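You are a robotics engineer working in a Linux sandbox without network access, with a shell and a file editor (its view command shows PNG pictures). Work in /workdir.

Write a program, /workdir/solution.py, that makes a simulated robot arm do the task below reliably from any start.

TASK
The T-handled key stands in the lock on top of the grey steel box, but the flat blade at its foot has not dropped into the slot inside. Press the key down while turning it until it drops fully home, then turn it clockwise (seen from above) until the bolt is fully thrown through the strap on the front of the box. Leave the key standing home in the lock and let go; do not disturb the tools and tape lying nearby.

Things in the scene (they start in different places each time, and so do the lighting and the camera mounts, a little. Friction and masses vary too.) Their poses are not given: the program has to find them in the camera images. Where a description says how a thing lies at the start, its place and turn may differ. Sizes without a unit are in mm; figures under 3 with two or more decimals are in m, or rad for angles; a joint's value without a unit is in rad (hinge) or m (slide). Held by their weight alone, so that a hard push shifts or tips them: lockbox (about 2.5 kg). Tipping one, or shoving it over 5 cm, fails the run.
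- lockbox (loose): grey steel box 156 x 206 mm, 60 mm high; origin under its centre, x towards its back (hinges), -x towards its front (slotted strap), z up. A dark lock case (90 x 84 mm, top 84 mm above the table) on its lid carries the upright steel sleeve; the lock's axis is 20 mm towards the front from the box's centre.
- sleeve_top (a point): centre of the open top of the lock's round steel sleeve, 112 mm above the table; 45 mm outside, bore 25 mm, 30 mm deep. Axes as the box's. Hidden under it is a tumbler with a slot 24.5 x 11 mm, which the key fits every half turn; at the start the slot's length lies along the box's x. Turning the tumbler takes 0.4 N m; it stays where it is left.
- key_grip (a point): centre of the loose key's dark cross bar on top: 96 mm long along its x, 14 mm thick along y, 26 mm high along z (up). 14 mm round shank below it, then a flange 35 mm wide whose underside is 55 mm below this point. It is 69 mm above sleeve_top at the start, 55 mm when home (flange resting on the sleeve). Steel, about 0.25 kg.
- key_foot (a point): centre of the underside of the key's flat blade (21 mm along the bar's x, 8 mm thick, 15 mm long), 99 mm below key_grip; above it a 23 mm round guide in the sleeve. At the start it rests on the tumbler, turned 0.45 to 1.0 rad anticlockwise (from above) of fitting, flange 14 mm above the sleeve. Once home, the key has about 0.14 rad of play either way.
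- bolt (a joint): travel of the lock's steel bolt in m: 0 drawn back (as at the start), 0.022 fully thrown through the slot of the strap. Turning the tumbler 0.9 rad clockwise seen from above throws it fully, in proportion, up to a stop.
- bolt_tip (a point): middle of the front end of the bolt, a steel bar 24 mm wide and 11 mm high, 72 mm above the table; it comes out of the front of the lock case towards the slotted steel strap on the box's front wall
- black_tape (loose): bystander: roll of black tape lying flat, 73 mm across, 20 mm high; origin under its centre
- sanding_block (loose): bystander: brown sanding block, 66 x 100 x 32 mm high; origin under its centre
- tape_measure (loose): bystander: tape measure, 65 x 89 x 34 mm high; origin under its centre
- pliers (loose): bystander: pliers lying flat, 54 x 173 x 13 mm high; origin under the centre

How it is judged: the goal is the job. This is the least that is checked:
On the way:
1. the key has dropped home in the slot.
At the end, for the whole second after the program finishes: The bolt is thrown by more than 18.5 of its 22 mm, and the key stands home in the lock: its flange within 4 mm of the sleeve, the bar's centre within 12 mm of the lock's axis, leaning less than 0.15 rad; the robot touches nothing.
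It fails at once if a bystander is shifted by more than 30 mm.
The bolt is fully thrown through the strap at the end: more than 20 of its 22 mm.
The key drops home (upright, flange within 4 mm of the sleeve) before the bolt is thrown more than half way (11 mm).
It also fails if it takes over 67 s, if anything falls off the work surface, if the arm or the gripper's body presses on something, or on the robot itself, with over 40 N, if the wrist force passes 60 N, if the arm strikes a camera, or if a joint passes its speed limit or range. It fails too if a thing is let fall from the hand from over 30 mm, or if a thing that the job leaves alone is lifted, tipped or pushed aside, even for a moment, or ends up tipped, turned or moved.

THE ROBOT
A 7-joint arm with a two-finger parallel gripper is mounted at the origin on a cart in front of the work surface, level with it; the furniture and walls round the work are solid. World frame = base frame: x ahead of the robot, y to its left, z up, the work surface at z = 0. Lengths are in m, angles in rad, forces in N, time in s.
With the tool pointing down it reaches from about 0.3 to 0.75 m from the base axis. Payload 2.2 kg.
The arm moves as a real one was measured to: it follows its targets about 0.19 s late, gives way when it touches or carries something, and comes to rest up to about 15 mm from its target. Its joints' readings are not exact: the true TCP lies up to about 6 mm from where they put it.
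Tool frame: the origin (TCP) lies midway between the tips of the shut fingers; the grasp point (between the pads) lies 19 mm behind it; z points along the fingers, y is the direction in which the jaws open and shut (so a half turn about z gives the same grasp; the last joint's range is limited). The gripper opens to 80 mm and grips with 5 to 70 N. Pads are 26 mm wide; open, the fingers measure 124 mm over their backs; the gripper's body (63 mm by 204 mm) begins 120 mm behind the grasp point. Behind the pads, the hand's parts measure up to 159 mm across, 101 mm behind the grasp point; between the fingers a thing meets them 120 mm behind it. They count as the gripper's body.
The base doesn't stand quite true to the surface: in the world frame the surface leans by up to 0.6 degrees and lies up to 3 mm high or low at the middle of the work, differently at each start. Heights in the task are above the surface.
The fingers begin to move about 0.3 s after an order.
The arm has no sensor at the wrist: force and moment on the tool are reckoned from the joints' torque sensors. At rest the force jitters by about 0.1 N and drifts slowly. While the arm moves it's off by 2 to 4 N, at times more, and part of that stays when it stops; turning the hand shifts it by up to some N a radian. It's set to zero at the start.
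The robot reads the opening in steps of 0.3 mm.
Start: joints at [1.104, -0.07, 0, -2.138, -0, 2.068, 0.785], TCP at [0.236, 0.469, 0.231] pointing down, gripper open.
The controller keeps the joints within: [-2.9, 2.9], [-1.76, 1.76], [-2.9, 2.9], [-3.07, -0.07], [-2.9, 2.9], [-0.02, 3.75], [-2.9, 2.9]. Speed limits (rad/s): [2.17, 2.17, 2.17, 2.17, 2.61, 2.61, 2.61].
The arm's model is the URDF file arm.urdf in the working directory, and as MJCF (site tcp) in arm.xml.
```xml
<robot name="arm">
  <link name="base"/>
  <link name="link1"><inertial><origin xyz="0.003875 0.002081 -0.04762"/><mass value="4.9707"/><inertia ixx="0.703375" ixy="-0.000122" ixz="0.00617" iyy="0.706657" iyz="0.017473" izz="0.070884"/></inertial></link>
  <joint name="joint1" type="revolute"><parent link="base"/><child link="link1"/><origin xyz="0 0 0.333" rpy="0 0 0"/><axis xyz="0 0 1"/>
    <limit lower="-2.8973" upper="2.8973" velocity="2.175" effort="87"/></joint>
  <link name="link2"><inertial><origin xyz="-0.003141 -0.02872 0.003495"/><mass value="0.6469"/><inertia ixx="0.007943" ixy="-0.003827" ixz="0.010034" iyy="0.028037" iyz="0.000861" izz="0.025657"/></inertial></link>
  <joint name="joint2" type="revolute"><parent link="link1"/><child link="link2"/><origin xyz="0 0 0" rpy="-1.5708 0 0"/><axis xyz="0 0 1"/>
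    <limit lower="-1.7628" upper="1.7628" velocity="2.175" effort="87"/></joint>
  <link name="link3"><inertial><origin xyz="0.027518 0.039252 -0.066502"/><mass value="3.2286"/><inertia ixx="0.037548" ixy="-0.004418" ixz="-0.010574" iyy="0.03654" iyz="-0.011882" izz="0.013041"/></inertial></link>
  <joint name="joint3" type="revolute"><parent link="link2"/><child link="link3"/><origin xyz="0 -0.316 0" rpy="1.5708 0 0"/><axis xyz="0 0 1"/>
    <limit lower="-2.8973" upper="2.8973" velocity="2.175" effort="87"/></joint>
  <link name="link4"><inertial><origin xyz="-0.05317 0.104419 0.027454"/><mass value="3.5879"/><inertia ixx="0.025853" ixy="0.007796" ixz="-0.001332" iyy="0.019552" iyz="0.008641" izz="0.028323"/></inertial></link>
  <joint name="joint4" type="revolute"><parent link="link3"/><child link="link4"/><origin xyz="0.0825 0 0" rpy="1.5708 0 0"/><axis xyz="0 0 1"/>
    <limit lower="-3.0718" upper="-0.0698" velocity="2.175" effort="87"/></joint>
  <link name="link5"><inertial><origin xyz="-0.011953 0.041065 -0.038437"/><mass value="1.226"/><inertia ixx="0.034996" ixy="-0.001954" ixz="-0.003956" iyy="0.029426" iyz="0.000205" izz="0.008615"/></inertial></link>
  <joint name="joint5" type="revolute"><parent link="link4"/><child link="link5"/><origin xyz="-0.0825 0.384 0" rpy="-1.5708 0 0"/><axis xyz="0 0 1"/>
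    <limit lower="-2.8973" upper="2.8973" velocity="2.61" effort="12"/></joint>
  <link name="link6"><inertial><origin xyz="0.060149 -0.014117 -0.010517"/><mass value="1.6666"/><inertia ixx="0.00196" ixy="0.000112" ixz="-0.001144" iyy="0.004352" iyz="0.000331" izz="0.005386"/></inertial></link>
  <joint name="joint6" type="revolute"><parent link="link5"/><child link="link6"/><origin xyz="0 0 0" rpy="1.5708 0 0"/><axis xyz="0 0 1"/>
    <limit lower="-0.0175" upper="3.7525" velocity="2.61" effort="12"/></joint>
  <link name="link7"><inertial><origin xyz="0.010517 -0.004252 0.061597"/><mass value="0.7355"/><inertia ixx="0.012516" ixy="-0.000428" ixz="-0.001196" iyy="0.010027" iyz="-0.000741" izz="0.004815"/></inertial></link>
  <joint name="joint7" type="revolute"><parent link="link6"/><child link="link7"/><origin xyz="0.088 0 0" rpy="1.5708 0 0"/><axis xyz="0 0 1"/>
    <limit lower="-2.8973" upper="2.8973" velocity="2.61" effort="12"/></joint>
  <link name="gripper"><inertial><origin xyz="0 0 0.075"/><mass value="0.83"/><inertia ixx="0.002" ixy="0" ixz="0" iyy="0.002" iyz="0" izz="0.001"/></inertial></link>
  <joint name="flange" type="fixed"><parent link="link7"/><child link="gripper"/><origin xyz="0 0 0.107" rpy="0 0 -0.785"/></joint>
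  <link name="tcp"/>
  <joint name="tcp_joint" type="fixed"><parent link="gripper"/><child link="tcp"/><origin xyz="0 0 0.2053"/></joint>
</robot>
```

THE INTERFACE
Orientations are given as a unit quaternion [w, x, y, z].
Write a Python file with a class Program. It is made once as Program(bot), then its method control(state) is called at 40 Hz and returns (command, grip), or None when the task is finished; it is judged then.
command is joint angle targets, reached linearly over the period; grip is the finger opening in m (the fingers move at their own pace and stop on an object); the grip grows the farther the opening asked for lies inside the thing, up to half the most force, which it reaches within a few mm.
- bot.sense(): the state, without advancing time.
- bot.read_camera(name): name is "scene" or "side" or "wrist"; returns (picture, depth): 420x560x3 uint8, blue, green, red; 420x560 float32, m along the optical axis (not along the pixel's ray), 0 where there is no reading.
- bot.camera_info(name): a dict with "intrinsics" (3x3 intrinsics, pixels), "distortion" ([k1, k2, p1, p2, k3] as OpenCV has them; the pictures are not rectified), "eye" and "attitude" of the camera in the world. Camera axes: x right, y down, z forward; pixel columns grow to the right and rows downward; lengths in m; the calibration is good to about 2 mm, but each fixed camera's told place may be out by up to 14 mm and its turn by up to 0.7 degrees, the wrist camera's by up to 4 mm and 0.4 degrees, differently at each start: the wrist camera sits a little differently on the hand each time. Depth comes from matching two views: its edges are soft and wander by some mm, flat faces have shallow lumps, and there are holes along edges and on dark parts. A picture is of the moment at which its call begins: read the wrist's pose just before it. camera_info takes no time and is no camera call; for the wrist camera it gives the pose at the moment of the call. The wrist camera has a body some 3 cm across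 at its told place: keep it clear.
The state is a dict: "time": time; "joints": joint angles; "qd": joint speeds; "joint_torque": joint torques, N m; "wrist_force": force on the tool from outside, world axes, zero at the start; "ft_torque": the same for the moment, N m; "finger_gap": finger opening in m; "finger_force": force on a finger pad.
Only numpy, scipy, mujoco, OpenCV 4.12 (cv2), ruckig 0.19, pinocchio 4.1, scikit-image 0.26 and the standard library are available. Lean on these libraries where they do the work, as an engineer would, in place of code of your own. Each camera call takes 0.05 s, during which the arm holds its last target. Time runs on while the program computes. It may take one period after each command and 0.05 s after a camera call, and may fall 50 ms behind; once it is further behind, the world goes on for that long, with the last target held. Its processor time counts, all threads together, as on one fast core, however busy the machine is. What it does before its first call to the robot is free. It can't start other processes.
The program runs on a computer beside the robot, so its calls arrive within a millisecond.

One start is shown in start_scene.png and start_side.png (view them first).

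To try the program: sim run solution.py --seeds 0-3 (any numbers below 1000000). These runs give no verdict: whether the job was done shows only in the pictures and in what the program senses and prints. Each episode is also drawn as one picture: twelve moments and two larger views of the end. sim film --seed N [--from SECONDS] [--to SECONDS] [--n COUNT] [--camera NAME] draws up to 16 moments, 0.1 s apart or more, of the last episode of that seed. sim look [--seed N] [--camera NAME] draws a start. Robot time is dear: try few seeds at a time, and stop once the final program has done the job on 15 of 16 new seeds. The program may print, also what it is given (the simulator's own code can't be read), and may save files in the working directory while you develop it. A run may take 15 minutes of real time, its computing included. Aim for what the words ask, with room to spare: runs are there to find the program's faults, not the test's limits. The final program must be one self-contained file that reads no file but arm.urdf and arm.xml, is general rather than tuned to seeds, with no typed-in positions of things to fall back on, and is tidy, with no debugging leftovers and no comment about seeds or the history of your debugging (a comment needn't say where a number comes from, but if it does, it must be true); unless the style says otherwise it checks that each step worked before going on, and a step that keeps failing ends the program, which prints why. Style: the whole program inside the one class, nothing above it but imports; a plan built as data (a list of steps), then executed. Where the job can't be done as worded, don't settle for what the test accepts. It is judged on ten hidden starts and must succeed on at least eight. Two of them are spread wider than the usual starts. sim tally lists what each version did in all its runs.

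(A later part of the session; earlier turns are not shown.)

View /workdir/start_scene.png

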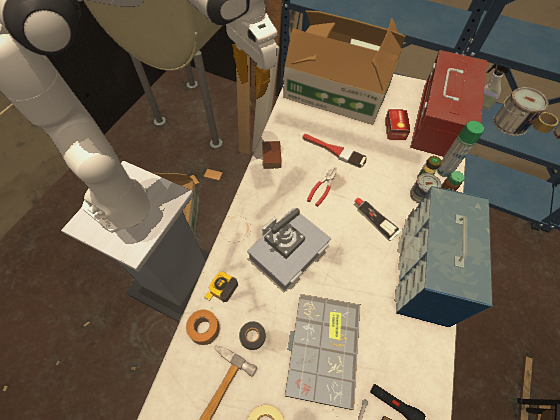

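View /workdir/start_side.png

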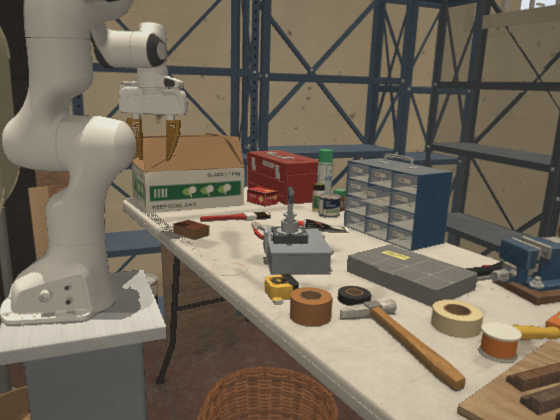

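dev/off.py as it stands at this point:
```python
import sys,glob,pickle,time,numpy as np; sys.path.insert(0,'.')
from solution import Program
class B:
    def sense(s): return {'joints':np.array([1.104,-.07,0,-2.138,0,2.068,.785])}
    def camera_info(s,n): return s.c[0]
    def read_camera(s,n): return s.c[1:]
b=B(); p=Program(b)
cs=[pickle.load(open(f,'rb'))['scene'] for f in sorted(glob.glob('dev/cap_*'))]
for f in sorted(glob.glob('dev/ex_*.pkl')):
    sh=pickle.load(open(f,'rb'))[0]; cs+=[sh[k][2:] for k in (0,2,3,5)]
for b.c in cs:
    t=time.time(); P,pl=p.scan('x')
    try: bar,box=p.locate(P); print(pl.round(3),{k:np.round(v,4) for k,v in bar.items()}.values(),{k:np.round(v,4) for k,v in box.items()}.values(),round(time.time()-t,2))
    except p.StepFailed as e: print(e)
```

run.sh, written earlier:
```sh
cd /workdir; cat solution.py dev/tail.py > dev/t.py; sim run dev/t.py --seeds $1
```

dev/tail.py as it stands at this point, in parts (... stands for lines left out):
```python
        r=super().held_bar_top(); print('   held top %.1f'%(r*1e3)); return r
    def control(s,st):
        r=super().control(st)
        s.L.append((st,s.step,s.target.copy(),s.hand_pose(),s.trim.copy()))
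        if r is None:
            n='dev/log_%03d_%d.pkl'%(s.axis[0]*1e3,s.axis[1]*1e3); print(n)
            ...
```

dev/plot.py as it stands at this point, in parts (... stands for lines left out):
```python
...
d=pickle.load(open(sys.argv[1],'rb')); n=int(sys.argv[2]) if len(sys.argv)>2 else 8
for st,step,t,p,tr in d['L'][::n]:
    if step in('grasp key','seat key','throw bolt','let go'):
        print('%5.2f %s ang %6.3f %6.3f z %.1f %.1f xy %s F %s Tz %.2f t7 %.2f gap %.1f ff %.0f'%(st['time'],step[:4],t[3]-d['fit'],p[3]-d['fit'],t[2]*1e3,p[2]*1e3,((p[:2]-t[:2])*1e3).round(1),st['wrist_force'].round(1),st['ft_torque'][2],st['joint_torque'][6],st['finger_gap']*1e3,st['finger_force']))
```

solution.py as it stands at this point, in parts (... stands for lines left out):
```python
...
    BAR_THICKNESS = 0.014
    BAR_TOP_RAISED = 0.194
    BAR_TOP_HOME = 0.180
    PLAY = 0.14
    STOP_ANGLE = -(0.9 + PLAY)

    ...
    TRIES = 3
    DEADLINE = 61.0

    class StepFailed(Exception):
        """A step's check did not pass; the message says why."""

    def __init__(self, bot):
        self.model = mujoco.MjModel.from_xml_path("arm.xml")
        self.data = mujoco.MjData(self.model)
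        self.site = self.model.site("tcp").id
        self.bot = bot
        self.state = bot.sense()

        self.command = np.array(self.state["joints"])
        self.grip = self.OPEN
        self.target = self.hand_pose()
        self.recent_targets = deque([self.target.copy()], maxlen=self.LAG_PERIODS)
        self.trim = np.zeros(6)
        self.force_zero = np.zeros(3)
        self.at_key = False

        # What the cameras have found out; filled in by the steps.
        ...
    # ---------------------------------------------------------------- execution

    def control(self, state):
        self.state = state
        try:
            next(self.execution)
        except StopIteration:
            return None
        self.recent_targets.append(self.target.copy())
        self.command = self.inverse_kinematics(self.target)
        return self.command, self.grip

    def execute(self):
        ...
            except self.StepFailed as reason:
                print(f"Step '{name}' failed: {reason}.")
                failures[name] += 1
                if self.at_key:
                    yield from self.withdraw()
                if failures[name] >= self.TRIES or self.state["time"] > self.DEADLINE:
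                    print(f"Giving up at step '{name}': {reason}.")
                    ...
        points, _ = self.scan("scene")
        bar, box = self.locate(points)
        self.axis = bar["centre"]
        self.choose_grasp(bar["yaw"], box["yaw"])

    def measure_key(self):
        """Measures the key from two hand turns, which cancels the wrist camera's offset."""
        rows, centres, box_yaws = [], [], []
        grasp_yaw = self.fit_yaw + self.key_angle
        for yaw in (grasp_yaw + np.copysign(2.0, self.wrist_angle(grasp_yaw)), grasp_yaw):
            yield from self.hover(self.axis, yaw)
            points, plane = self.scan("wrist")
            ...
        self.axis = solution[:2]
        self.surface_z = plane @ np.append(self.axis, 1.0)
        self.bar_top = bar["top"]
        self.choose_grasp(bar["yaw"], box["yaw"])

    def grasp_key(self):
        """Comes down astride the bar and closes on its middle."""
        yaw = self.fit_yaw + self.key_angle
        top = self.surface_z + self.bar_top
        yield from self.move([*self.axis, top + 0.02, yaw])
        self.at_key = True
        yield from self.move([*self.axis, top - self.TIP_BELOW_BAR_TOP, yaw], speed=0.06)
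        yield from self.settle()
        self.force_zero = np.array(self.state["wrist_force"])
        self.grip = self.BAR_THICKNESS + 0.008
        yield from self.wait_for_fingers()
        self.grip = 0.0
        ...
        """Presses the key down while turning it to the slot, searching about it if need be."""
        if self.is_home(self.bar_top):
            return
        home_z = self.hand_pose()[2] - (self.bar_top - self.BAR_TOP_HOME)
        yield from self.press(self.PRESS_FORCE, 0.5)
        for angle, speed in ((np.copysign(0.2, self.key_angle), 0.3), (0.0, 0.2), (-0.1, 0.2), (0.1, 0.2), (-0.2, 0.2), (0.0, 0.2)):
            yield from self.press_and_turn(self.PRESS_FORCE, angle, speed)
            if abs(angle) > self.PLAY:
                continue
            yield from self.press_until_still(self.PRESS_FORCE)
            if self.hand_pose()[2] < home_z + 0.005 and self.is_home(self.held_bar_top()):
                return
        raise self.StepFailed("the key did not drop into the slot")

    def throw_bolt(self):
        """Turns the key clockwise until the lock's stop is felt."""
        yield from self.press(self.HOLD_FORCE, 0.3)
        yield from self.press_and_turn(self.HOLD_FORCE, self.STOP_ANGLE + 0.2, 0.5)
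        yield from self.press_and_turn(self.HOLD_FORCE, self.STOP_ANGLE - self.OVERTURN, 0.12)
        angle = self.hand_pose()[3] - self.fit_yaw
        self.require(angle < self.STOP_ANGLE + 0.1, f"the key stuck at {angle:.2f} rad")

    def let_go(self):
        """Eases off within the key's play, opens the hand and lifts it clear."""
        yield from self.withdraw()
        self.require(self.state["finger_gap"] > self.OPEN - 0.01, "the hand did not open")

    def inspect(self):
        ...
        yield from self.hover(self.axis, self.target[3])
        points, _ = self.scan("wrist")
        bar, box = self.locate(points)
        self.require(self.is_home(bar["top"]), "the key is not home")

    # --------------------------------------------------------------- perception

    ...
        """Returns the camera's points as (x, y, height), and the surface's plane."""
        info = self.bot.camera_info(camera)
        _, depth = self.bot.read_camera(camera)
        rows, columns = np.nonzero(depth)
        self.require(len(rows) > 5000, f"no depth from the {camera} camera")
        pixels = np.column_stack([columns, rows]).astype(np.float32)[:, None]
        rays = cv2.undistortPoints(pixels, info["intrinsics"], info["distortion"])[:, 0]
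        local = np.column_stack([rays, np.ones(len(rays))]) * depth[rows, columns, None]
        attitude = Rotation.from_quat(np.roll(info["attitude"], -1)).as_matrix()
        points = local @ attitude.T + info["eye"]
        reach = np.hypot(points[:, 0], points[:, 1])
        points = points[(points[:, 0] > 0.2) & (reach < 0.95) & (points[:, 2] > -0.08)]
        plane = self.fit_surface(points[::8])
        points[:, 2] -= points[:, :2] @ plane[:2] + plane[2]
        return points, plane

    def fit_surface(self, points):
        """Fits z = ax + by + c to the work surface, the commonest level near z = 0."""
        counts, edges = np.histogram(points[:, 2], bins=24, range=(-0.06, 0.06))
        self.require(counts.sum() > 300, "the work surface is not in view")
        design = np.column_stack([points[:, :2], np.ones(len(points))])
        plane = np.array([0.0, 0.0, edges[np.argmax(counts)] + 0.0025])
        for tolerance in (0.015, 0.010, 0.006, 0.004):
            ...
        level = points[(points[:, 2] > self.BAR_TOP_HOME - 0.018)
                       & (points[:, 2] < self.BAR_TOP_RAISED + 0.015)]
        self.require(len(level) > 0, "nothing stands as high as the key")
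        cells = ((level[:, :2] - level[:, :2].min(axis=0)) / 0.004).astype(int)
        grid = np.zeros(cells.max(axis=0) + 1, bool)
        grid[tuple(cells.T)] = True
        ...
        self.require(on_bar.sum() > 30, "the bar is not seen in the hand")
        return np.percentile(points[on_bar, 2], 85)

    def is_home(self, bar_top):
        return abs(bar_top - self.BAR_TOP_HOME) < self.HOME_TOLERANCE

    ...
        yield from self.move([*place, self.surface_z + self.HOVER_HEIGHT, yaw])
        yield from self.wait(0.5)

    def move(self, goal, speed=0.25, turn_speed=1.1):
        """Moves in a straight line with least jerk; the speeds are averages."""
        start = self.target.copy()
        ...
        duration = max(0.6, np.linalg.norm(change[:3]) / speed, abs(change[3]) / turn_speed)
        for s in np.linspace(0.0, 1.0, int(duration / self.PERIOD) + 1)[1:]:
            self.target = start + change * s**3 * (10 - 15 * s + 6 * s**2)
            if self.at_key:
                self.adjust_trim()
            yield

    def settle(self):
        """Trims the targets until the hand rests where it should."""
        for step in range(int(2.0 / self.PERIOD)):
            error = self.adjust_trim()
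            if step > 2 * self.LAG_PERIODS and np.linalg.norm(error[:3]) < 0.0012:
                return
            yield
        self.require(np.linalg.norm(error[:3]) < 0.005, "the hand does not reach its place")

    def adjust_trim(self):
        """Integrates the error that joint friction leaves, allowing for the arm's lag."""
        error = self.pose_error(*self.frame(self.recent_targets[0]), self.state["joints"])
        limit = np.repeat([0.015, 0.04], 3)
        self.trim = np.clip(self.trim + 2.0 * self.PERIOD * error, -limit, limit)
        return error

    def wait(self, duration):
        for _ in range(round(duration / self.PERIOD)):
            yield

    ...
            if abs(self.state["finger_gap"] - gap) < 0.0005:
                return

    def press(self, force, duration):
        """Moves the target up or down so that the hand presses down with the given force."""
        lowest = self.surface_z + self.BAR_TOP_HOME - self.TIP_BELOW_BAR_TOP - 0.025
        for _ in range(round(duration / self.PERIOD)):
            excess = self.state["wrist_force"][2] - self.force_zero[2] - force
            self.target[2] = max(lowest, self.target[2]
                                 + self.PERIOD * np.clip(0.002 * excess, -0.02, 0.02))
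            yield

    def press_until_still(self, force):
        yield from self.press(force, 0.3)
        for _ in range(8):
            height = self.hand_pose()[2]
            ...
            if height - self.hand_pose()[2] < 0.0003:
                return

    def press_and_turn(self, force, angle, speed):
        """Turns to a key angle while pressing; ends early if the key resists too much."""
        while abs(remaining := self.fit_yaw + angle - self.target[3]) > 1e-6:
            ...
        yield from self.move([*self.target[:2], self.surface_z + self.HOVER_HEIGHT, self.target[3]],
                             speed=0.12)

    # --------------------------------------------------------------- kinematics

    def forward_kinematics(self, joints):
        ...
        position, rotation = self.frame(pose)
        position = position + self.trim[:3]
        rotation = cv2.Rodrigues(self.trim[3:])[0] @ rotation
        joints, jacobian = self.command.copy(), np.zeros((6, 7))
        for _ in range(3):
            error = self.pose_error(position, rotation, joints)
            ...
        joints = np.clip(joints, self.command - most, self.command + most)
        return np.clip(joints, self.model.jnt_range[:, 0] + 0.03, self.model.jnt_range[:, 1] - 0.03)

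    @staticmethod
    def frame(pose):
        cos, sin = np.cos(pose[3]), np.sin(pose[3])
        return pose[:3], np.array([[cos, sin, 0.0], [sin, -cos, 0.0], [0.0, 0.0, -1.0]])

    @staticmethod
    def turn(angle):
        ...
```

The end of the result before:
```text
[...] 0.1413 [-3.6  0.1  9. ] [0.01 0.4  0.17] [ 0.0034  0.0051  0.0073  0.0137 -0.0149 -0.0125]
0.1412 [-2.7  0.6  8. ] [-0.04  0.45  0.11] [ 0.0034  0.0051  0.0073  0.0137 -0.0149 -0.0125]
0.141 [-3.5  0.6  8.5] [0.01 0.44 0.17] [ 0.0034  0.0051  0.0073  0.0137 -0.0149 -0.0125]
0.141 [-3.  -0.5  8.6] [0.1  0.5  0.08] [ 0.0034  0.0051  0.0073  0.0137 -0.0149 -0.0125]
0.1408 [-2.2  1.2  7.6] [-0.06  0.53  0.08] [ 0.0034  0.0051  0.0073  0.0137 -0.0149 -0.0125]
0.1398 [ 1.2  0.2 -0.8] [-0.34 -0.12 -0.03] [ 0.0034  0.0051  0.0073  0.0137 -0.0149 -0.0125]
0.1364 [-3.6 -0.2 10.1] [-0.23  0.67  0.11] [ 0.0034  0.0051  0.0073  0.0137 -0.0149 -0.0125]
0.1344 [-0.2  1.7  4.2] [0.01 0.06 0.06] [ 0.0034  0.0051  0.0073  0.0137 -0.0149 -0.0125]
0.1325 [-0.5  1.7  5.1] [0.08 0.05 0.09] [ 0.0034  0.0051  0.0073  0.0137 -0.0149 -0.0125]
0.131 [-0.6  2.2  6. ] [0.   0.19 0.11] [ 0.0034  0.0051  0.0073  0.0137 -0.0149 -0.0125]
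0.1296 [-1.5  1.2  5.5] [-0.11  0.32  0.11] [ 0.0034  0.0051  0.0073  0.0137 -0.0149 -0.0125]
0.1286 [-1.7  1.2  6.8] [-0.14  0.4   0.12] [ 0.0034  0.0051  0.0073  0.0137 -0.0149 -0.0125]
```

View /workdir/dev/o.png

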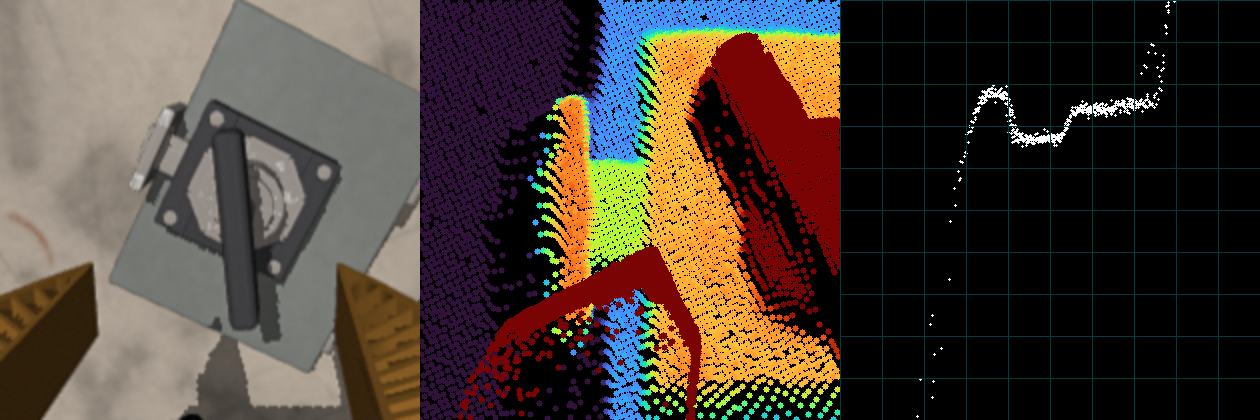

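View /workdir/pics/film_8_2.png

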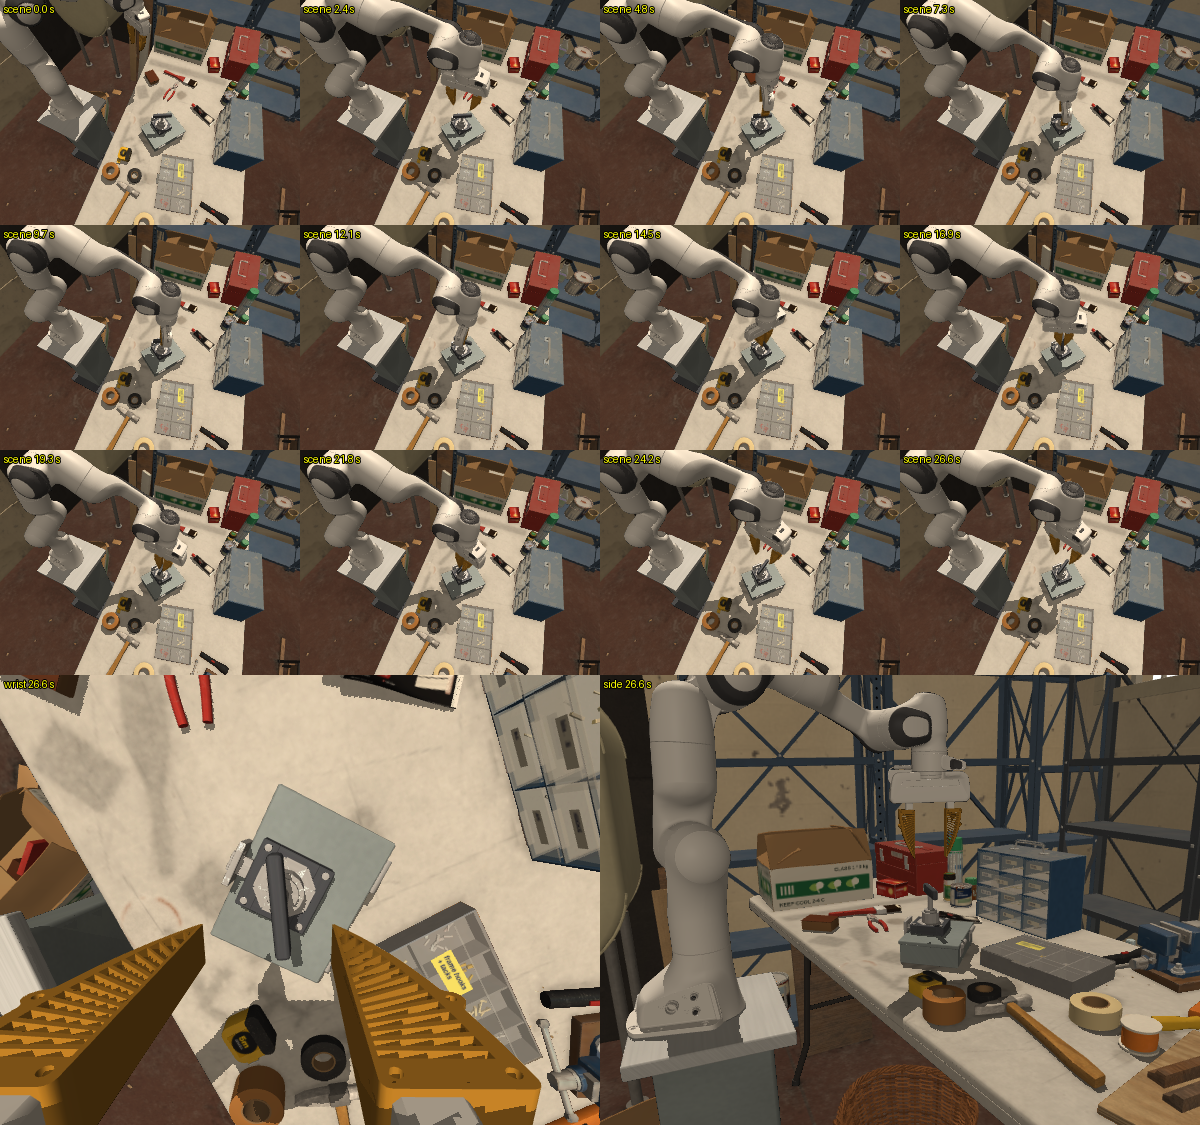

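```bash
cd /workdir; python3 - <<'E'
s=open('solution.py').read()
def rep(a,b):
    global s
    assert s.count(a)==1,a
    s=s.replace(a,b)
def block(a,b,new):
    global s
    i=s.index(a); j=s.index(b,i); s=s[:i]+new+s[j:]
block('    PLAY = 0.14','    class StepFailed','''    BOLT_TOP = 0.0775
    CASE_TO_STRAP = (-0.057, -0.049)  # along the box's x, from the lock's axis
    PLAY = 0.14
    STOP_ANGLE = -(0.9 + PLAY)

    # The robot. Its give is modelled as springs at the joints and at the flange.
    PERIOD = 0.025
    LAG_PERIODS = 8
    OPEN = 0.08
    WRIST_RANGE = 2.8
    JOINT_STIFFNESS = np.diag([40.0, 30.0, 50.0, 25.0, 35.0, 25.0, 10.0])
    FLANGE_STIFFNESS = np.diag([400.0, 400.0, 400.0, 15.0, 15.0, 15.0])

    # How it goes about the job.
    HOVER_HEIGHT = 0.26
    TIP_BELOW_BAR_TOP = 0.034
    SEAT_FORCE = 9.0
    THROW_FORCE = 24.0  # pins the box to the surface, so that it does not turn with the key
    FORCE_LIMIT = 45.0
    TORQUE_LIMIT = 1.2
    STOP_TORQUE_RISE = 0.15
    SEARCH_SPAN = 0.2
    OVERTURN = 0.28  # the hand leads the key, as the bar twists between the pads
    HOME_TOLERANCE = 0.0025
    STOP_TOLERANCE = 0.06
    TRIES = 3
    DEADLINE = 61.0

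''')
rep('''        self.site = self.model.site("tcp").id
''','''        self.site = self.model.site("tcp").id
        self.flange = self.model.body("gripper").id
''')
rep('''        self.command = np.array(self.state["joints"])
''','''        self.joint_target = np.array(self.state["joints"])
''')
rep('''        self.force_zero = np.zeros(3)
''','''        self.push = 0.0
        self.force_zero = 0.0
        self.recent_torques = deque(maxlen=32)
''')
rep('''        self.state = state
        try''','''        self.state = state
        self.recent_torques.append(state["ft_torque"][2])
        try''')
rep('''        self.command = self.inverse_kinematics(self.target)
        return self.command, self.grip''','''        self.joint_target = self.inverse_kinematics(self.target)
        return self.joint_target + self.push * self.joint_lead_per_newton(), self.grip''')
block('        yield from self.move([*self.axis, top + 0.02, yaw])','        self.grip = self.BAR_THICKNESS +','''        yield from self.move([*self.axis, top + 0.02, yaw])
        self.at_key = True
        yield from self.move([*self.axis, top - self.TIP_BELOW_BAR_TOP, yaw], speed=0.04, trim=True)
        yield from self.settle()
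        self.force_zero = self.state["wrist_force"][2]
''')
block('        home_z = self.hand_pose()','    def let_go','''        home_z = self.hand_pose()[2] - (self.bar_top - self.BAR_TOP_HOME)
        span = np.copysign(self.SEARCH_SPAN, self.key_angle)
        yield from self.press(self.SEAT_FORCE, 0.6)
        yield from self.press_and_turn(self.SEAT_FORCE, span, 0.5)
        for angle in (0.0, -span / 2, span / 2, -span, 0.0):
            yield from self.press_and_turn(self.SEAT_FORCE, angle, 0.2)
            yield from self.press_until_still(self.SEAT_FORCE)
            if self.hand_pose()[2] < home_z + 0.005 and self.is_home(self.held_bar_top()):
                return
        raise self.StepFailed("the key did not drop into the slot")

    def throw_bolt(self):
        """Turns the key clockwise, pressing hard, until the torque rises at the lock's stop."""
        yield from self.press(self.THROW_FORCE, 1.2)
        yield from self.press_and_turn(self.THROW_FORCE, self.STOP_ANGLE + 0.05, 0.4)
        yield from self.press_and_turn(self.THROW_FORCE, self.STOP_ANGLE - 0.08, 0.12)
        limit = min(np.median(self.recent_torques) + self.STOP_TORQUE_RISE, self.TORQUE_LIMIT)
        yield from self.press_and_turn(self.THROW_FORCE, self.STOP_ANGLE - self.OVERTURN, 0.08, limit)
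        angle = self.hand_pose()[3] - self.fit_yaw
        self.require(angle < self.STOP_ANGLE + self.STOP_TOLERANCE,
                     f"the key stuck {angle - self.STOP_ANGLE:.2f} rad short of the stop")

''')
rep('''        self.require(self.is_home(bar["top"]), "the key is not home")
''','''        self.choose_grasp(bar["yaw"], box["yaw"])
        self.require(self.is_home(bar["top"]), "the key is not home")
        shortfall = self.key_angle - self.STOP_ANGLE
        self.require(shortfall < self.STOP_TOLERANCE,
                     f"the key stands {shortfall:.2f} rad short of the stop")
        self.require(self.bolt_in_strap(points, box), "the bolt is not seen reaching the strap")
''')
block('        rows, columns = np.nonzero(depth)','    def fit_surface','''        rows, columns = np.nonzero(depth)
        self.require(len(rows) > 5000, f"no depth from the {camera} camera")
        pixels = np.column_stack([columns, rows]).astype(np.float32)[:, None]
        rays = cv2.undistortPoints(pixels, info["intrinsics"], info["distortion"])[:, 0]
        local = np.column_stack([rays, np.ones(len(rays))]) * depth[rows, columns, None]
        attitude = Rotation.from_quat(np.roll(info["attitude"], -1)).as_matrix()
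        points = local @ attitude.T + info["eye"]
        keep = (points[:, 0] > 0.2) & (np.hypot(points[:, 0], points[:, 1]) < 0.95)
        plane = self.fit_surface(points[keep][::8])
        points[:, 2] -= points[:, :2] @ plane[:2] + plane[2]

        # The soft edges of taller things, such as the fingers, smear down through the key's height.
        tall = np.zeros(depth.shape, np.uint8)
        tall[rows, columns] = points[:, 2] > self.BAR_TOP_RAISED + 0.04
        keep &= cv2.dilate(tall, np.ones((9, 9), np.uint8))[rows, columns] == 0
        return points[keep], plane

''')
rep('/ 0.004).astype(int)','/ 0.005).astype(int)')
rep('''    def is_home(self''','''    def bolt_in_strap(self, points, box):
        """Whether the bolt's top bridges the gap between the lock case and the strap."""
        x, y = ((points[:, :2] - box["axis"]) @ self.turn(box["yaw"])).T
        in_gap = ((x > self.CASE_TO_STRAP[0]) & (x < self.CASE_TO_STRAP[1])
                  & (np.abs(y) < 0.008) & (points[:, 2] < self.BOLT_TOP + 0.02))
        return in_gap.sum() > 10 and abs(np.median(points[in_gap, 2]) - self.BOLT_TOP) < 0.004

    def is_home(self''')
rep('def move(self, goal, speed=0.25, turn_speed=1.1):','def move(self, goal, speed=0.25, turn_speed=1.0, trim=False):')
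rep('''            if self.at_key:
                self.adjust_trim()''','''            if trim:
                self.adjust_trim()''')
block('    def settle','    def wait(self','''    def settle(self):
        """Trims the targets until the hand rests where it should."""
        for step in range(int(2.0 / self.PERIOD)):
            error = self.adjust_trim()
            if step > 2 * self.LAG_PERIODS and np.linalg.norm(error[:2]) < 0.001:
                break
            yield
        self.require(np.linalg.norm(error[:2]) < 0.004 and abs(error[2]) < 0.008,
                     "the hand does not reach its place")

    def adjust_trim(self):
        """Integrates the error that joint friction leaves in all but height, allowing for lag."""
        error = self.pose_error(*self.frame(self.recent_targets[0]), self.state["joints"])
        limit = np.array([0.015, 0.015, 0.0, 0.04, 0.04, 0.04])
        self.trim = np.clip(self.trim + 2.0 * self.PERIOD * error, -limit, limit)
        return error

''')
block('    def press(self','    def press_until_still','''    def press(self, force, duration):
        """Presses straight down with the given force, following the key as it sinks."""
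        lowest = self.surface_z + self.BAR_TOP_HOME - self.TIP_BELOW_BAR_TOP - 0.005
        for _ in range(round(duration / self.PERIOD)):
            lacking = force - (self.state["wrist_force"][2] - self.force_zero)
            self.push = np.clip(self.push + 2.0 * self.PERIOD * lacking, 0.0, 1.2 * force + 5.0)
            sunk = self.target[2] - max(self.hand_pose()[2], lowest)
            self.target[2] -= np.clip(sunk, 0.0, 0.02 * self.PERIOD)
            yield

''')
block('    def press_and_turn','    # --------------------------------------------------------------- kinematics','''    def press_and_turn(self, force, angle, speed, torque_limit=TORQUE_LIMIT):
        """Turns to a key angle while pressing; ends early if the key resists beyond the limit."""
        while abs(remaining := self.fit_yaw + angle - self.target[3]) > 1e-6:
            if -np.sign(remaining) * np.mean(list(self.recent_torques)[-6:]) > torque_limit:
                return
            self.target[3] += np.clip(remaining, -speed * self.PERIOD, speed * self.PERIOD)
            yield from self.press(force, self.PERIOD)

    def withdraw(self):
        """Takes the load off the key, opens the hand and lifts it to the hover height."""
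        pose = self.hand_pose()
        yield from self.move([*self.target[:2], pose[2], pose[3] + self.PLAY / 2])
        for self.push in np.linspace(self.push, 0.0, 24):
            yield
        self.grip = self.OPEN
        yield from self.wait_for_fingers()
        yield from self.move([*self.target[:2], self.surface_z + self.HOVER_HEIGHT, self.target[3]],
                             speed=0.12)
        self.trim = np.zeros(6)
        self.at_key = False

''')
block('        joints, jacobian = self.command.copy()','    @staticmethod','''        joints = self.joint_target.copy()
        for _ in range(3):
            error = self.pose_error(position, rotation, joints)
            jacobian = self.jacobian(self.data.site_xpos[self.site])
            jacobian[:, 2] = 0.0
            joints += jacobian.T @ np.linalg.solve(jacobian @ jacobian.T + 1e-4 * np.eye(6), error)
        most = np.repeat([1.7, 2.2], [4, 3]) * self.PERIOD
        joints = np.clip(joints, self.joint_target - most, self.joint_target + most)
        return np.clip(joints, self.model.jnt_range[:, 0] + 0.03, self.model.jnt_range[:, 1] - 0.03)

    def joint_lead_per_newton(self):
        """The joint offsets at which the arm's springs give 1 N straight down and no moment."""
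        tcp, _ = self.forward_kinematics(self.joint_target)
        flange = self.jacobian(self.data.xpos[self.flange])
        stiffness = self.JOINT_STIFFNESS + flange.T @ self.FLANGE_STIFFNESS @ flange
        return np.linalg.solve(stiffness, -self.jacobian(tcp)[2])

    def jacobian(self, point):
        """The Jacobian of a point on the hand, at the last forward kinematics."""
        jacobian = np.zeros((6, 7))
        mujoco.mj_comPos(self.model, self.data)
        mujoco.mj_jac(self.model, self.data, jacobian[:3], jacobian[3:], point, self.flange)
        return jacobian

''')
rep('''        for self.push in np.linspace(self.push, 0.0, 24):
            yield''','''        for push in np.linspace(self.push, 0.0, 24):
            self.push = push
            yield''')
open('solution.py','w').write(s)
E
sed -i 's/s.trim.copy()))/s.push))/' dev/tail.py
sed -i "s/Tz %.2f t7 %.2f/T %s push %.0f/; s/st\['ft_torque'\]\[2\],st\['joint_torque'\]\[6\]/st['ft_torque'].round(2),tr/" dev/plot.py
python3 dev/off.py | sed 's/np.float64//g;s/dict_values//g;s/array//g'; sh dev/run.sh 0; python3 dev/plot.py $(ls -t dev/log_*|head -1)
```

```text
[-0.006  0.006 -0.007] ([([0.6526, 0.1572]), (-2.4857), (0.195), (0.0879), (0.0141)]) ([([0.6531, 0.1655]), (-0.4231), (0.8744)]) 0.08
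[ 0.014 -0.001 -0.013] ([([0.5259, 0.1038]), (1.8893), (0.1924), (0.0868), (0.0102)]) ([([0.5242, 0.1105]), (0.2953), (0.9184)]) 0.06
[-0.007  0.015  0.02 ] ([([0.4412, 0.187 ]), (1.6396), (0.1928), (0.0857), (0.0107)]) ([([0.4376, 0.1983]), (0.2095), (0.8883)]) 0.06
[ 0.003  0.018 -0.008] ([([0.5568, 0.1268]), (-2.6041), (0.1927), (0.0822), (0.0135)]) ([([0.5564, 0.1368]), (-0.5836), (0.8728)]) 0.06
[-0.007  0.015  0.02 ] ([([0.4412, 0.187 ]), (1.6396), (0.1928), (0.0857), (0.0107)]) ([([0.4376, 0.1983]), (0.2095), (0.8883)]) 0.06
[0.006 0.003 0.004] ([([0.4496, 0.1903]), (1.6706), (0.1943), (0.0907), (0.0121)]) ([([0.4506, 0.1907]), (0.2249), (0.9588)]) 0.06
[0.005 0.003 0.004] ([([0.4494, 0.1907]), (1.6751), (0.1944), (0.0913), (0.0126)]) ([([0.4507, 0.1909]), (0.2222), (0.9576)]) 0.06
[0.009 0.012 0.001] ([([0.4439, 0.1898]), (1.6837), (0.1943), (0.0909), (0.0198)]) ([([0.4521, 0.1933]), (0.2149), (0.9628)]) 0.07
[ 0.003  0.018 -0.008] ([([0.5568, 0.1268]), (-2.6041), (0.1927), (0.0822), (0.0135)]) ([([0.5564, 0.1368]), (-0.5836), (0.8728)]) 0.06
[ 0.014  0.002 -0.006] ([([0.5677, 0.1149]), (-2.6204), (0.1944), (0.0899), (0.0112)]) ([([0.5694, 0.1138]), (-0.567), (0.9571)]) 0.07
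[ 0.014  0.003 -0.006] ([([0.567 , 0.1148]), (-2.63), (0.1944), (0.0911), (0.0116)]) ([([0.5699, 0.1139]), (-0.5557), (0.959)]) 0.07
[ 0.011  0.004 -0.005] ([([0.5642, 0.1203]), (-2.6072), (0.1943), (0.0906), (0.0194)]) ([([0.5694, 0.1163]), (-0.5632), (0.9619)]) 0.07
[-0.006  0.006 -0.007] ([([0.6526, 0.1572]), (-2.4857), (0.195), (0.0879), (0.0141)]) ([([0.6531, 0.1655]), (-0.4231), (0.8744)]) 0.08
[ 0.001 -0.002  0.003] ([([0.6506, 0.1582]), (-2.4685), (0.1941), (0.0902), (0.0125)]) ([([0.6513, 0.1564]), (-0.4058), (0.9606)]) 0.1
[ 0.001 -0.002  0.003] ([([0.6503, 0.1584]), (-2.4669), (0.1942), (0.0913), (0.0128)]) ([([0.6511, 0.1573]), (-0.4075), (0.9532)]) 0.09
[0.004 0.001 0.   ] ([([0.6514, 0.1579]), (-2.4602), (0.1941), (0.0852), (0.0147)]) ([([0.6573, 0.1582]), (-0.4192), (0.9713)]) 0.09
seed 0: ran (25.57 s)
  peaks (forces smoothed over 0.04 s; joint_speed as a share of its limit): {'wrist_N': 25.15, 'joint_speed': 0.7}
  printed:
    0.0 find box
       bar [441.  187.7] top 192.9 len 88 ang 1.468 box [436.  198.6] yaw 0.205 m 0.88
    0.0 measure key
       bar [446.9 191.2] top 194.3 len 90 ang 1.444 box [450.3 193.3] yaw 0.227 m 0.95
       bar [449.6 190.5] top 194.4 len 92 ang 1.446 box [450.2 190.9] yaw 0.221 m 0.96
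    4.5 grasp key
    8.6 seat key
       held top 180.3
    13.3 throw bolt
    19.7 let go
    23.1 inspect
       bar [448.7 192. ] top 180.5 len 92 ang -1.031 box [451.  194.6] yaw 0.227 m 0.97
    Done: the key is home and the bolt is thrown.
    dev/log_448_191.pkl
seed 0 drawn, picture: /workdir/pics/film_9_0.png
1 run
 4.75 gras ang  1.445  1.431 z 253.5 255.8 xy [-2.4 -1.8] F [-3.6  0.1 -1.1] T [-0.05  0.55  0.02] push 0 gap 80.1 ff 0
 4.95 gras ang  1.441  1.431 z 230.5 252.4 xy [-3.9 -2.4] F [-3.6  0.6 -0.8] T [0.03 0.5  0.02] push 0 gap 80.1 ff 0
 5.15 gras ang  1.440  1.431 z 221.6 234.8 xy [-5.1 -2.9] F [-4.8 -0.4  0.4] T [-0.1   0.77  0.07] push 0 gap 80.1 ff 0
 5.35 gras ang  1.440  1.431 z 220.2 220.2 xy [-4.8 -2.8] F [-3.7  1.1 -1. ] T [ 0.1   0.55 -0.01] push 0 gap 80.1 ff 0
 5.55 gras ang  1.440  1.431 z 212.7 219.4 xy [-2.5 -1.7] F [-3.4 -0.  -0. ] T [-0.03  0.51  0.02] push 0 gap 80.1 ff 0
 5.75 gras ang  1.440  1.432 z 199.4 214.7 xy [-1.1 -0.8] F [-2.9  0.2  0.8] T [0.   0.48 0.01] push 0 gap 80.1 ff 0
 5.95 gras ang  1.440  1.435 z 184.4 201.8 xy [-0.7 -0.4] F [-2.8 -0.4 -0.6] T [-0.12  0.42  0.05] push 0 gap 80.1 ff 0
 6.15 gras ang  1.440  1.437 z 173.0 186.1 xy [-0.5 -0.2] F [-2.7  0.9  0.1] T [ 0.11  0.45 -0.02] push 0 gap 80.1 ff 0
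 6.35 gras ang  1.440  1.438 z 168.0 173.7 xy [-0.3 -0.1] F [-2.8  1.   0. ] T [ 0.11  0.44 -0.01] push 0 gap 80.1 ff 0
 6.55 gras ang  1.440  1.439 z 167.6 168.2 xy [-0.   0.1] F [-3.9  0.   0.1] T [-0.04  0.64  0.03] push 0 gap 80.1 ff 0
 6.75 gras ang  1.440  1.440 z 167.6 167.9 xy [0.3 0.3] F [-3.9  1.   0.3] T [ 0.1   0.65 -0.  ] push 0 gap 80.1 ff 0
 6.95 gras ang  1.440  1.440 z 167.6 168.0 xy [0.5 0.4] F [-4.4  1.1  0.1] T [ 0.13  0.7  -0.01] push 0 gap 80.1 ff 0
 7.15 gras ang  1.440  1.440 z 167.6 168.0 xy [0.5 0.4] F [-4.6  1.  -0.2] T [ 0.14  0.72 -0.01] push 0 gap 80.1 ff 0
 7.35 gras ang  1.440  1.440 z 167.6 168.0 xy [0.5 0.4] F [-4.3  1.2 -0. ] T [ 0.12  0.7  -0.02] push 0 gap 71.6 ff 0
 7.55 gras ang  1.440  1.440 z 167.6 167.9 xy [0.5 0.4] F [-4.4  1.1 -0. ] T [ 0.13  0.69 -0.  ] push 0 gap 51.8 ff 0
 7.75 gras ang  1.440  1.440 z 167.6 167.9 xy [0.5 0.4] F [-4.3  1.1 -0.3] T [ 0.14  0.67 -0.01] push 0 gap 31.8 ff 0
 7.95 gras ang  1.440  1.440 z 167.6 167.9 xy [0.5 0.4] F [-4.2  1.2 -0.2] T [ 0.14  0.66 -0.03] push 0 gap 22.2 ff 0
 8.15 gras ang  1.440  1.440 z 167.6 167.9 xy [0.5 0.4] F [-4.2  1.3 -0.1] T [ 0.17  0.67 -0.02] push 0 gap 21.9 ff 0
 8.35 gras ang  1.440  1.440 z 167.6 167.9 xy [0.5 0.4] F [-4.3  1.1  0. ] T [ 0.14  0.67 -0.01] push 0 gap 21.9 ff 0
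 8.55 gras ang  1.440  1.440 z 167.6 168.0 xy [0.7 0.5] F [-4.   1.8 -0.6] T [ 0.25  0.58 -0.05] push 0 gap 12.0 ff 35
 8.75 seat ang  1.440  1.440 z 167.6 167.9 xy [0.7 0.5] F [-3.9  1.4  0.3] T [ 0.16  0.54 -0.04] push 3 gap 12.0 ff 35
 8.95 seat ang  1.440  1.440 z 167.6 167.8 xy [0.6 0.5] F [-4.   1.3  3.7] T [ 0.15  0.54 -0.03] push 5 gap 12.0 ff 35
 9.15 seat ang  1.440  1.440 z 167.6 167.7 xy [0.6 0.5] F [-4.   1.   5.6] T [ 0.1   0.58 -0.02] push 7 gap 12.0 ff 35
 9.35 seat ang  1.365  1.440 z 167.6 167.6 xy [0.5 0.4] F [-3.7  0.9  6.8] T [ 0.11  0.53 -0.  ] push 8 gap 12.0 ff 35
 9.55 seat ang  1.265  1.390 z 167.5 167.5 xy [0.5 0.4] F [-3.6 -0.2  7.6] T [-0.08  0.53  0.07] push 9 gap 12.0 ff 35
 9.75 seat ang  1.165  1.299 z 167.5 167.5 xy [0.4 0.4] F [-2.8 -1.1  8.3] T [-0.21  0.42  0.11] push 9 gap 12.0 ff 35
 9.95 seat ang  1.065  1.200 z 167.5 167.5 xy [0.4 0.4] F [-2.4 -0.8  9.7] T [-0.14  0.44  0.1 ] push 9 gap 12.0 ff 35
10.15 seat ang  0.965  1.100 z 167.5 167.5 xy [0.4 0.4] F [-0.4  1.2  9.5] T [ 0.2   0.12 -0.03] push 9 gap 12.0 ff 35
10.35 seat ang  0.865  1.000 z 167.5 167.5 xy [0.4 0.4] F [-1.8 -0.3  9.1] T [-0.04  0.34  0.08] push 9 gap 12.0 ff 35
10.55 seat ang  0.765  0.900 z 167.5 167.5 xy [0.4 0.4] F [-1.5  0.8  8.9] T [0.13 0.29 0.05] push 9 gap 12.0 ff 35
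10.75 seat ang  0.665  0.800 z 167.4 167.4 xy [0.4 0.4] F [-1.1  0.5  8.8] T [0.08 0.17 0.03] push 9 gap 12.0 ff 35
10.95 seat ang  0.565  0.700 z 167.4 167.4 xy [0.4 0.3] F [0.7 0.5 7.1] T [ 0.05 -0.16 -0.03] push 9 gap 12.0 ff 35
11.15 seat ang  0.465  0.600 z 167.3 167.3 xy [0.3 0.3] F [-0.  -0.4  7.9] T [-0.09 -0.02  0.03] push 9 gap 12.0 ff 35
11.35 seat ang  0.365  0.500 z 167.2 167.2 xy [0.2 0.3] F [-0.1  0.7  8.2] T [ 0.1  -0.01  0.02] push 10 gap 12.0 ff 35
11.55 seat ang  0.265  0.400 z 167.1 167.1 xy [0.  0.2] F [2.2 0.4 8.7] T [ 0.04 -0.39 -0.07] push 10 gap 12.0 ff 35
11.75 seat ang  0.184  0.300 z 166.7 166.7 xy [-0.2  0.1] F [ 3.  -1.7  8.5] T [-0.31 -0.56 -0.07] push 10 gap 12.0 ff 35
11.95 seat ang  0.144  0.221 z 166.1 166.1 xy [0.  0.2] F [ 5.1 -1.4  8.6] T [-0.38 -0.98 -0.18] push 10 gap 12.0 ff 35
12.15 seat ang  0.104  0.173 z 163.5 157.6 xy [-2.  -0.6] F [ 6.7  0.6 -1.5] T [ 0.6  -1.69 -0.24] push 13 gap 12.0 ff 35
12.35 seat ang  0.064  0.133 z 159.5 153.5 xy [-0.3  0.3] F [ 0.5 -0.1 10.9] T [ 0.19 -0.01 -0.02] push 12 gap 12.0 ff 35
12.55 seat ang  0.024  0.094 z 155.5 153.5 xy [-0.3  0.3] F [ 3.  -1.2 10.5] T [-0.01 -0.47 -0.14] push 12 gap 12.0 ff 35
12.75 seat ang -0.006  0.054 z 153.4 153.4 xy [-0.3  0.3] F [ 2.3 -0.9 12.1] T [ 0.04 -0.34 -0.1 ] push 11 gap 12.0 ff 35
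12.95 seat ang -0.006  0.026 z 153.4 153.5 xy [-0.3  0.3] F [ 2.8 -2.7 11.5] T [-0.29 -0.4  -0.14] push 10 gap 12.0 ff 35
13.15 seat ang -0.006  0.021 z 153.4 153.5 xy [-0.2  0.4] F [ 3.1 -2.6 11.6] T [-0.25 -0.38 -0.15] push 9 gap 12.0 ff 35
13.40 thro ang -0.006  0.020 z 153.4 153.5 xy [-0.2  0.4] F [ 2.1 -3.  11.4] T [-0.36 -0.19 -0.12] push 9 gap 12.0 ff 35
13.60 thro ang -0.006  0.020 z 153.4 153.4 xy [-0.2  0.3] F [ 2.3 -3.1 13.1] T [-0.34 -0.24 -0.13] push 14 gap 12.0 ff 35
13.80 thro ang -0.006  0.020 z 153.3 153.3 xy [-0.4  0.3] F [ 3.3 -2.9 16.3] T [-0.31 -0.51 -0.15] push 18 gap 12.0 ff 35
14.00 thro ang -0.006  0.020 z 153.1 153.1 xy [-0.5  0.2] F [ 3.2 -2.5 19.3] T [-0.24 -0.43 -0.12] push 20 gap 12.0 ff 35
14.20 thro ang -0.006  0.020 z 153.1 153.1 xy [-0.5  0.2] F [ 3.1 -2.5 21. ] T [-0.25 -0.43 -0.11] push 21 gap 12.0 ff 35
14.40 thro ang -0.006  0.020 z 153.0 153.0 xy [-0.6  0.2] F [ 3.1 -2.6 22.1] T [-0.25 -0.42 -0.11] push 22 gap 12.0 ff 35
14.60 thro ang -0.026  0.020 z 153.0 153.0 xy [-0.6  0.2] F [ 3.  -2.5 22.9] T [-0.28 -0.43 -0.11] push 23 gap 12.0 ff 35
14.80 thro ang -0.106 -0.004 z 153.0 153.0 xy [-0.6  0.2] F [ 3.2 -2.9 22.8] T [-0.35 -0.49 -0.09] push 23 gap 12.0 ff 35
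15.00 thro ang -0.186 -0.073 z 152.9 153.0 xy [-0.6  0.2] F [ 2.4 -2.4 22.7] T [-0.28 -0.35 -0.07] push 23 gap 12.0 ff 35
15.20 thro ang -0.266 -0.152 z 152.9 152.9 xy [-0.6  0.2] F [ 2.9 -4.  24.7] T [-0.43 -0.46 -0.1 ] push 23 gap 12.0 ff 35
15.40 thro ang -0.346 -0.227 z 152.9 152.9 xy [-0.6  0.2] F [ 2.6 -3.5 22.3] T [-0.44 -0.38  0.17] push 24 gap 12.3 ff 35
15.60 thro ang -0.426 -0.297 z 152.9 152.9 xy [-0.6  0.2] F [ 3.7 -4.  23.4] T [-0.41 -0.57  0.23] push 24 gap 12.3 ff 35
15.80 thro ang -0.506 -0.375 z 152.9 152.9 xy [-0.6  0.2] F [ 3.2 -2.8 22.8] T [-0.24 -0.47  0.26] push 24 gap 12.3 ff 35
16.00 thro ang -0.586 -0.455 z 152.9 152.9 xy [-0.6  0.2] F [ 3.  -3.2 24.2] T [-0.25 -0.45  0.27] push 24 gap 12.3 ff 35
16.20 thro ang -0.666 -0.535 z 152.9 152.9 xy [-0.6  0.3] F [ 3.7 -4.9 23.9] T [-0.51 -0.58  0.19] push 24 gap 12.3 ff 35
16.40 thro ang -0.746 -0.615 z 152.9 152.9 xy [-0.6  0.3] F [ 2.3 -5.2 23.4] T [-0.56 -0.35  0.22] push 24 gap 12.3 ff 35
16.60 thro ang -0.826 -0.695 z 152.9 152.9 xy [-0.6  0.3] F [ 3.6 -4.2 23.7] T [-0.36 -0.6   0.2 ] push 24 gap 12.3 ff 35
16.80 thro ang -0.906 -0.775 z 152.9 152.9 xy [-0.6  0.3] F [ 3.6 -5.6 22.5] T [-0.65 -0.53  0.15] push 25 gap 12.3 ff 35
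17.00 thro ang -0.986 -0.855 z 152.9 152.9 xy [-0.6  0.3] F [ 3.6 -7.3 24.2] T [-0.87 -0.62  0.08] push 25 gap 12.3 ff 35
17.20 thro ang -1.017 -0.930 z 152.9 152.9 xy [-0.6  0.3] F [ 2.8 -6.2 23.3] T [-0.68 -0.45  0.14] push 24 gap 12.3 ff 35
17.40 thro ang -1.041 -0.968 z 152.9 152.9 xy [-0.6  0.4] F [ 2.9 -8.  23.3] T [-1.   -0.52  0.05] push 24 gap 12.3 ff 35
17.60 thro ang -1.065 -0.995 z 152.9 152.9 xy [-0.6  0.4] F [ 1.7 -8.2 21.5] T [-1.04 -0.2   0.08] push 25 gap 12.3 ff 35
17.80 thro ang -1.089 -1.019 z 152.8 152.8 xy [-0.6  0.3] F [ 1.4 -6.  24.1] T [-0.67 -0.24  0.17] push 25 gap 12.3 ff 35
18.00 thro ang -1.113 -1.043 z 152.8 152.8 xy [-0.6  0.3] F [ 2.9 -6.4 25.4] T [-0.7  -0.54  0.1 ] push 25 gap 12.3 ff 35
18.20 thro ang -1.132 -1.067 z 152.8 152.8 xy [-0.6  0.4] F [ 2.7 -6.9 24.2] T [-0.8  -0.46  0.08] push 25 gap 12.3 ff 35
18.40 thro ang -1.148 -1.087 z 152.8 152.9 xy [-0.6  0.4] F [ 2.9 -8.4 24.5] T [-1.06 -0.49  0.04] push 25 gap 12.3 ff 35
18.60 thro ang -1.164 -1.103 z 152.8 152.9 xy [-0.5  0.4] F [ 2.9 -8.1 25.3] T [-1.01 -0.54  0.04] push 24 gap 12.3 ff 35
18.80 thro ang -1.180 -1.119 z 152.8 152.9 xy [-0.5  0.4] F [ 1.9 -7.2 24.2] T [-0.85 -0.31  0.09] push 24 gap 12.3 ff 35
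19.00 thro ang -1.196 -1.135 z 152.8 152.9 xy [-0.5  0.4] F [ 2.8 -8.7 24. ] T [-1.09 -0.47  0.02] push 24 gap 12.3 ff 35
19.20 thro ang -1.212 -1.151 z 152.8 152.9 xy [-0.5  0.4] F [ 2.7 -7.2 24. ] T [-0.83 -0.42  0.08] push 23 gap 12.3 ff 35
19.40 thro ang -1.228 -1.166 z 152.8 152.9 xy [-0.5  0.4] F [ 1.7 -8.1 23.3] T [-1.02 -0.26  0.13] push 24 gap 12.3 ff 35
19.60 thro ang -1.244 -1.180 z 152.8 152.9 xy [-0.5  0.4] F [ 3.4 -6.7 24.1] T [-0.82 -0.63  0.22] push 24 gap 12.5 ff 36
19.80 let  ang -1.247 -1.193 z 152.8 152.9 xy [-0.5  0.4] F [ 3.1 -7.2 24.6] T [-0.97 -0.63  0.27] push 23 gap 12.5 ff 36
20.00 let  ang -1.180 -1.197 z 152.9 152.9 xy [-0.5  0.4] F [ 2.9 -7.7 24.2] T [-1.07 -0.6   0.28] push 23 gap 12.5 ff 36
20.20 let  ang -1.121 -1.161 z 152.9 152.9 xy [-0.5  0.4] F [ 3.  -7.5 23.8] T [-1.03 -0.58 -0.04] push 23 gap 12.3 ff 35
20.40 let  ang -1.118 -1.123 z 152.9 152.9 xy [-0.5  0.5] F [ 2.9 -9.2 23.6] T [-1.38 -0.67 -0.3 ] push 19 gap 12.0 ff 35
20.60 let  ang -1.118 -1.115 z 152.9 153.1 xy [-0.3  0.5] F [ 3.4 -9.  18. ] T [-1.37 -0.6  -0.3 ] push 11 gap 12.0 ff 35
20.80 let  ang -1.118 -1.114 z 152.9 153.4 xy [-0.   0.7] F [ 3.2 -8.7 10. ] T [-1.32 -0.58 -0.27] push 3 gap 12.0 ff 35
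21.00 let  ang -1.118 -1.112 z 152.9 153.8 xy [0.3 0.8] F [ 2.7 -8.4  3.2] T [-1.27 -0.5  -0.25] push 0 gap 12.0 ff 35
21.20 let  ang -1.118 -1.112 z 152.9 153.8 xy [0.3 0.8] F [ 2.7 -8.3  3.2] T [-1.26 -0.49 -0.25] push 0 gap 12.0 ff 35
21.40 let  ang -1.118 -1.112 z 152.9 153.0 xy [-0.5  0.5] F [ 3.3 -7.3  0.3] T [-1.14 -0.62 -0.36] push 0 gap 27.8 ff 0
21.60 let  ang -1.118 -1.112 z 152.9 152.7 xy [-0.8  0.3] F [ 3.4 -6.6 -0.6] T [-1.03 -0.57 -0.34] push 0 gap 47.8 ff 0
21.80 let  ang -1.118 -1.112 z 152.9 152.7 xy [-0.8  0.3] F [ 3.3 -6.4 -0.7] T [-0.99 -0.57 -0.33] push 0 gap 67.8 ff 0
22.00 let  ang -1.118 -1.112 z 152.9 152.7 xy [-0.8  0.3] F [ 3.1 -6.4 -0.5] T [-1.   -0.57 -0.33] push 0 gap 79.6 ff 0
22.20 let  ang -1.118 -1.112 z 153.4 152.7 xy [-0.8  0.3] F [ 3.2 -6.4 -0.6] T [-1.   -0.58 -0.33] push 0 gap 80.1 ff 0
22.40 let  ang -1.118 -1.112 z 170.0 152.7 xy [-0.8  0.3] F [ 3.1 -6.3 -0.6] T [-0.98 -0.56 -0.33] push 0 gap 80.1 ff 0
22.60 let  ang -1.118 -1.112 z 210.1 159.6 xy [2.5 1.7] F [ 2.1 -7.6 -2.5] T [-1.22 -0.35 -0.37] push 0 gap 80.1 ff 0
22.80 let  ang -1.118 -1.112 z 250.2 194.7 xy [5.4 3. ] F [ 3.3 -5.3 -1.5] T [-0.84 -0.53 -0.31] push 0 gap 80.1 ff 0
23.00 let  ang -1.118 -1.112 z 266.8 240.3 xy [5.8 3.2] F [ 2.4 -9.1  1.7] T [-1.45 -0.44 -0.45] push 0 gap 80.1 ff 0
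```

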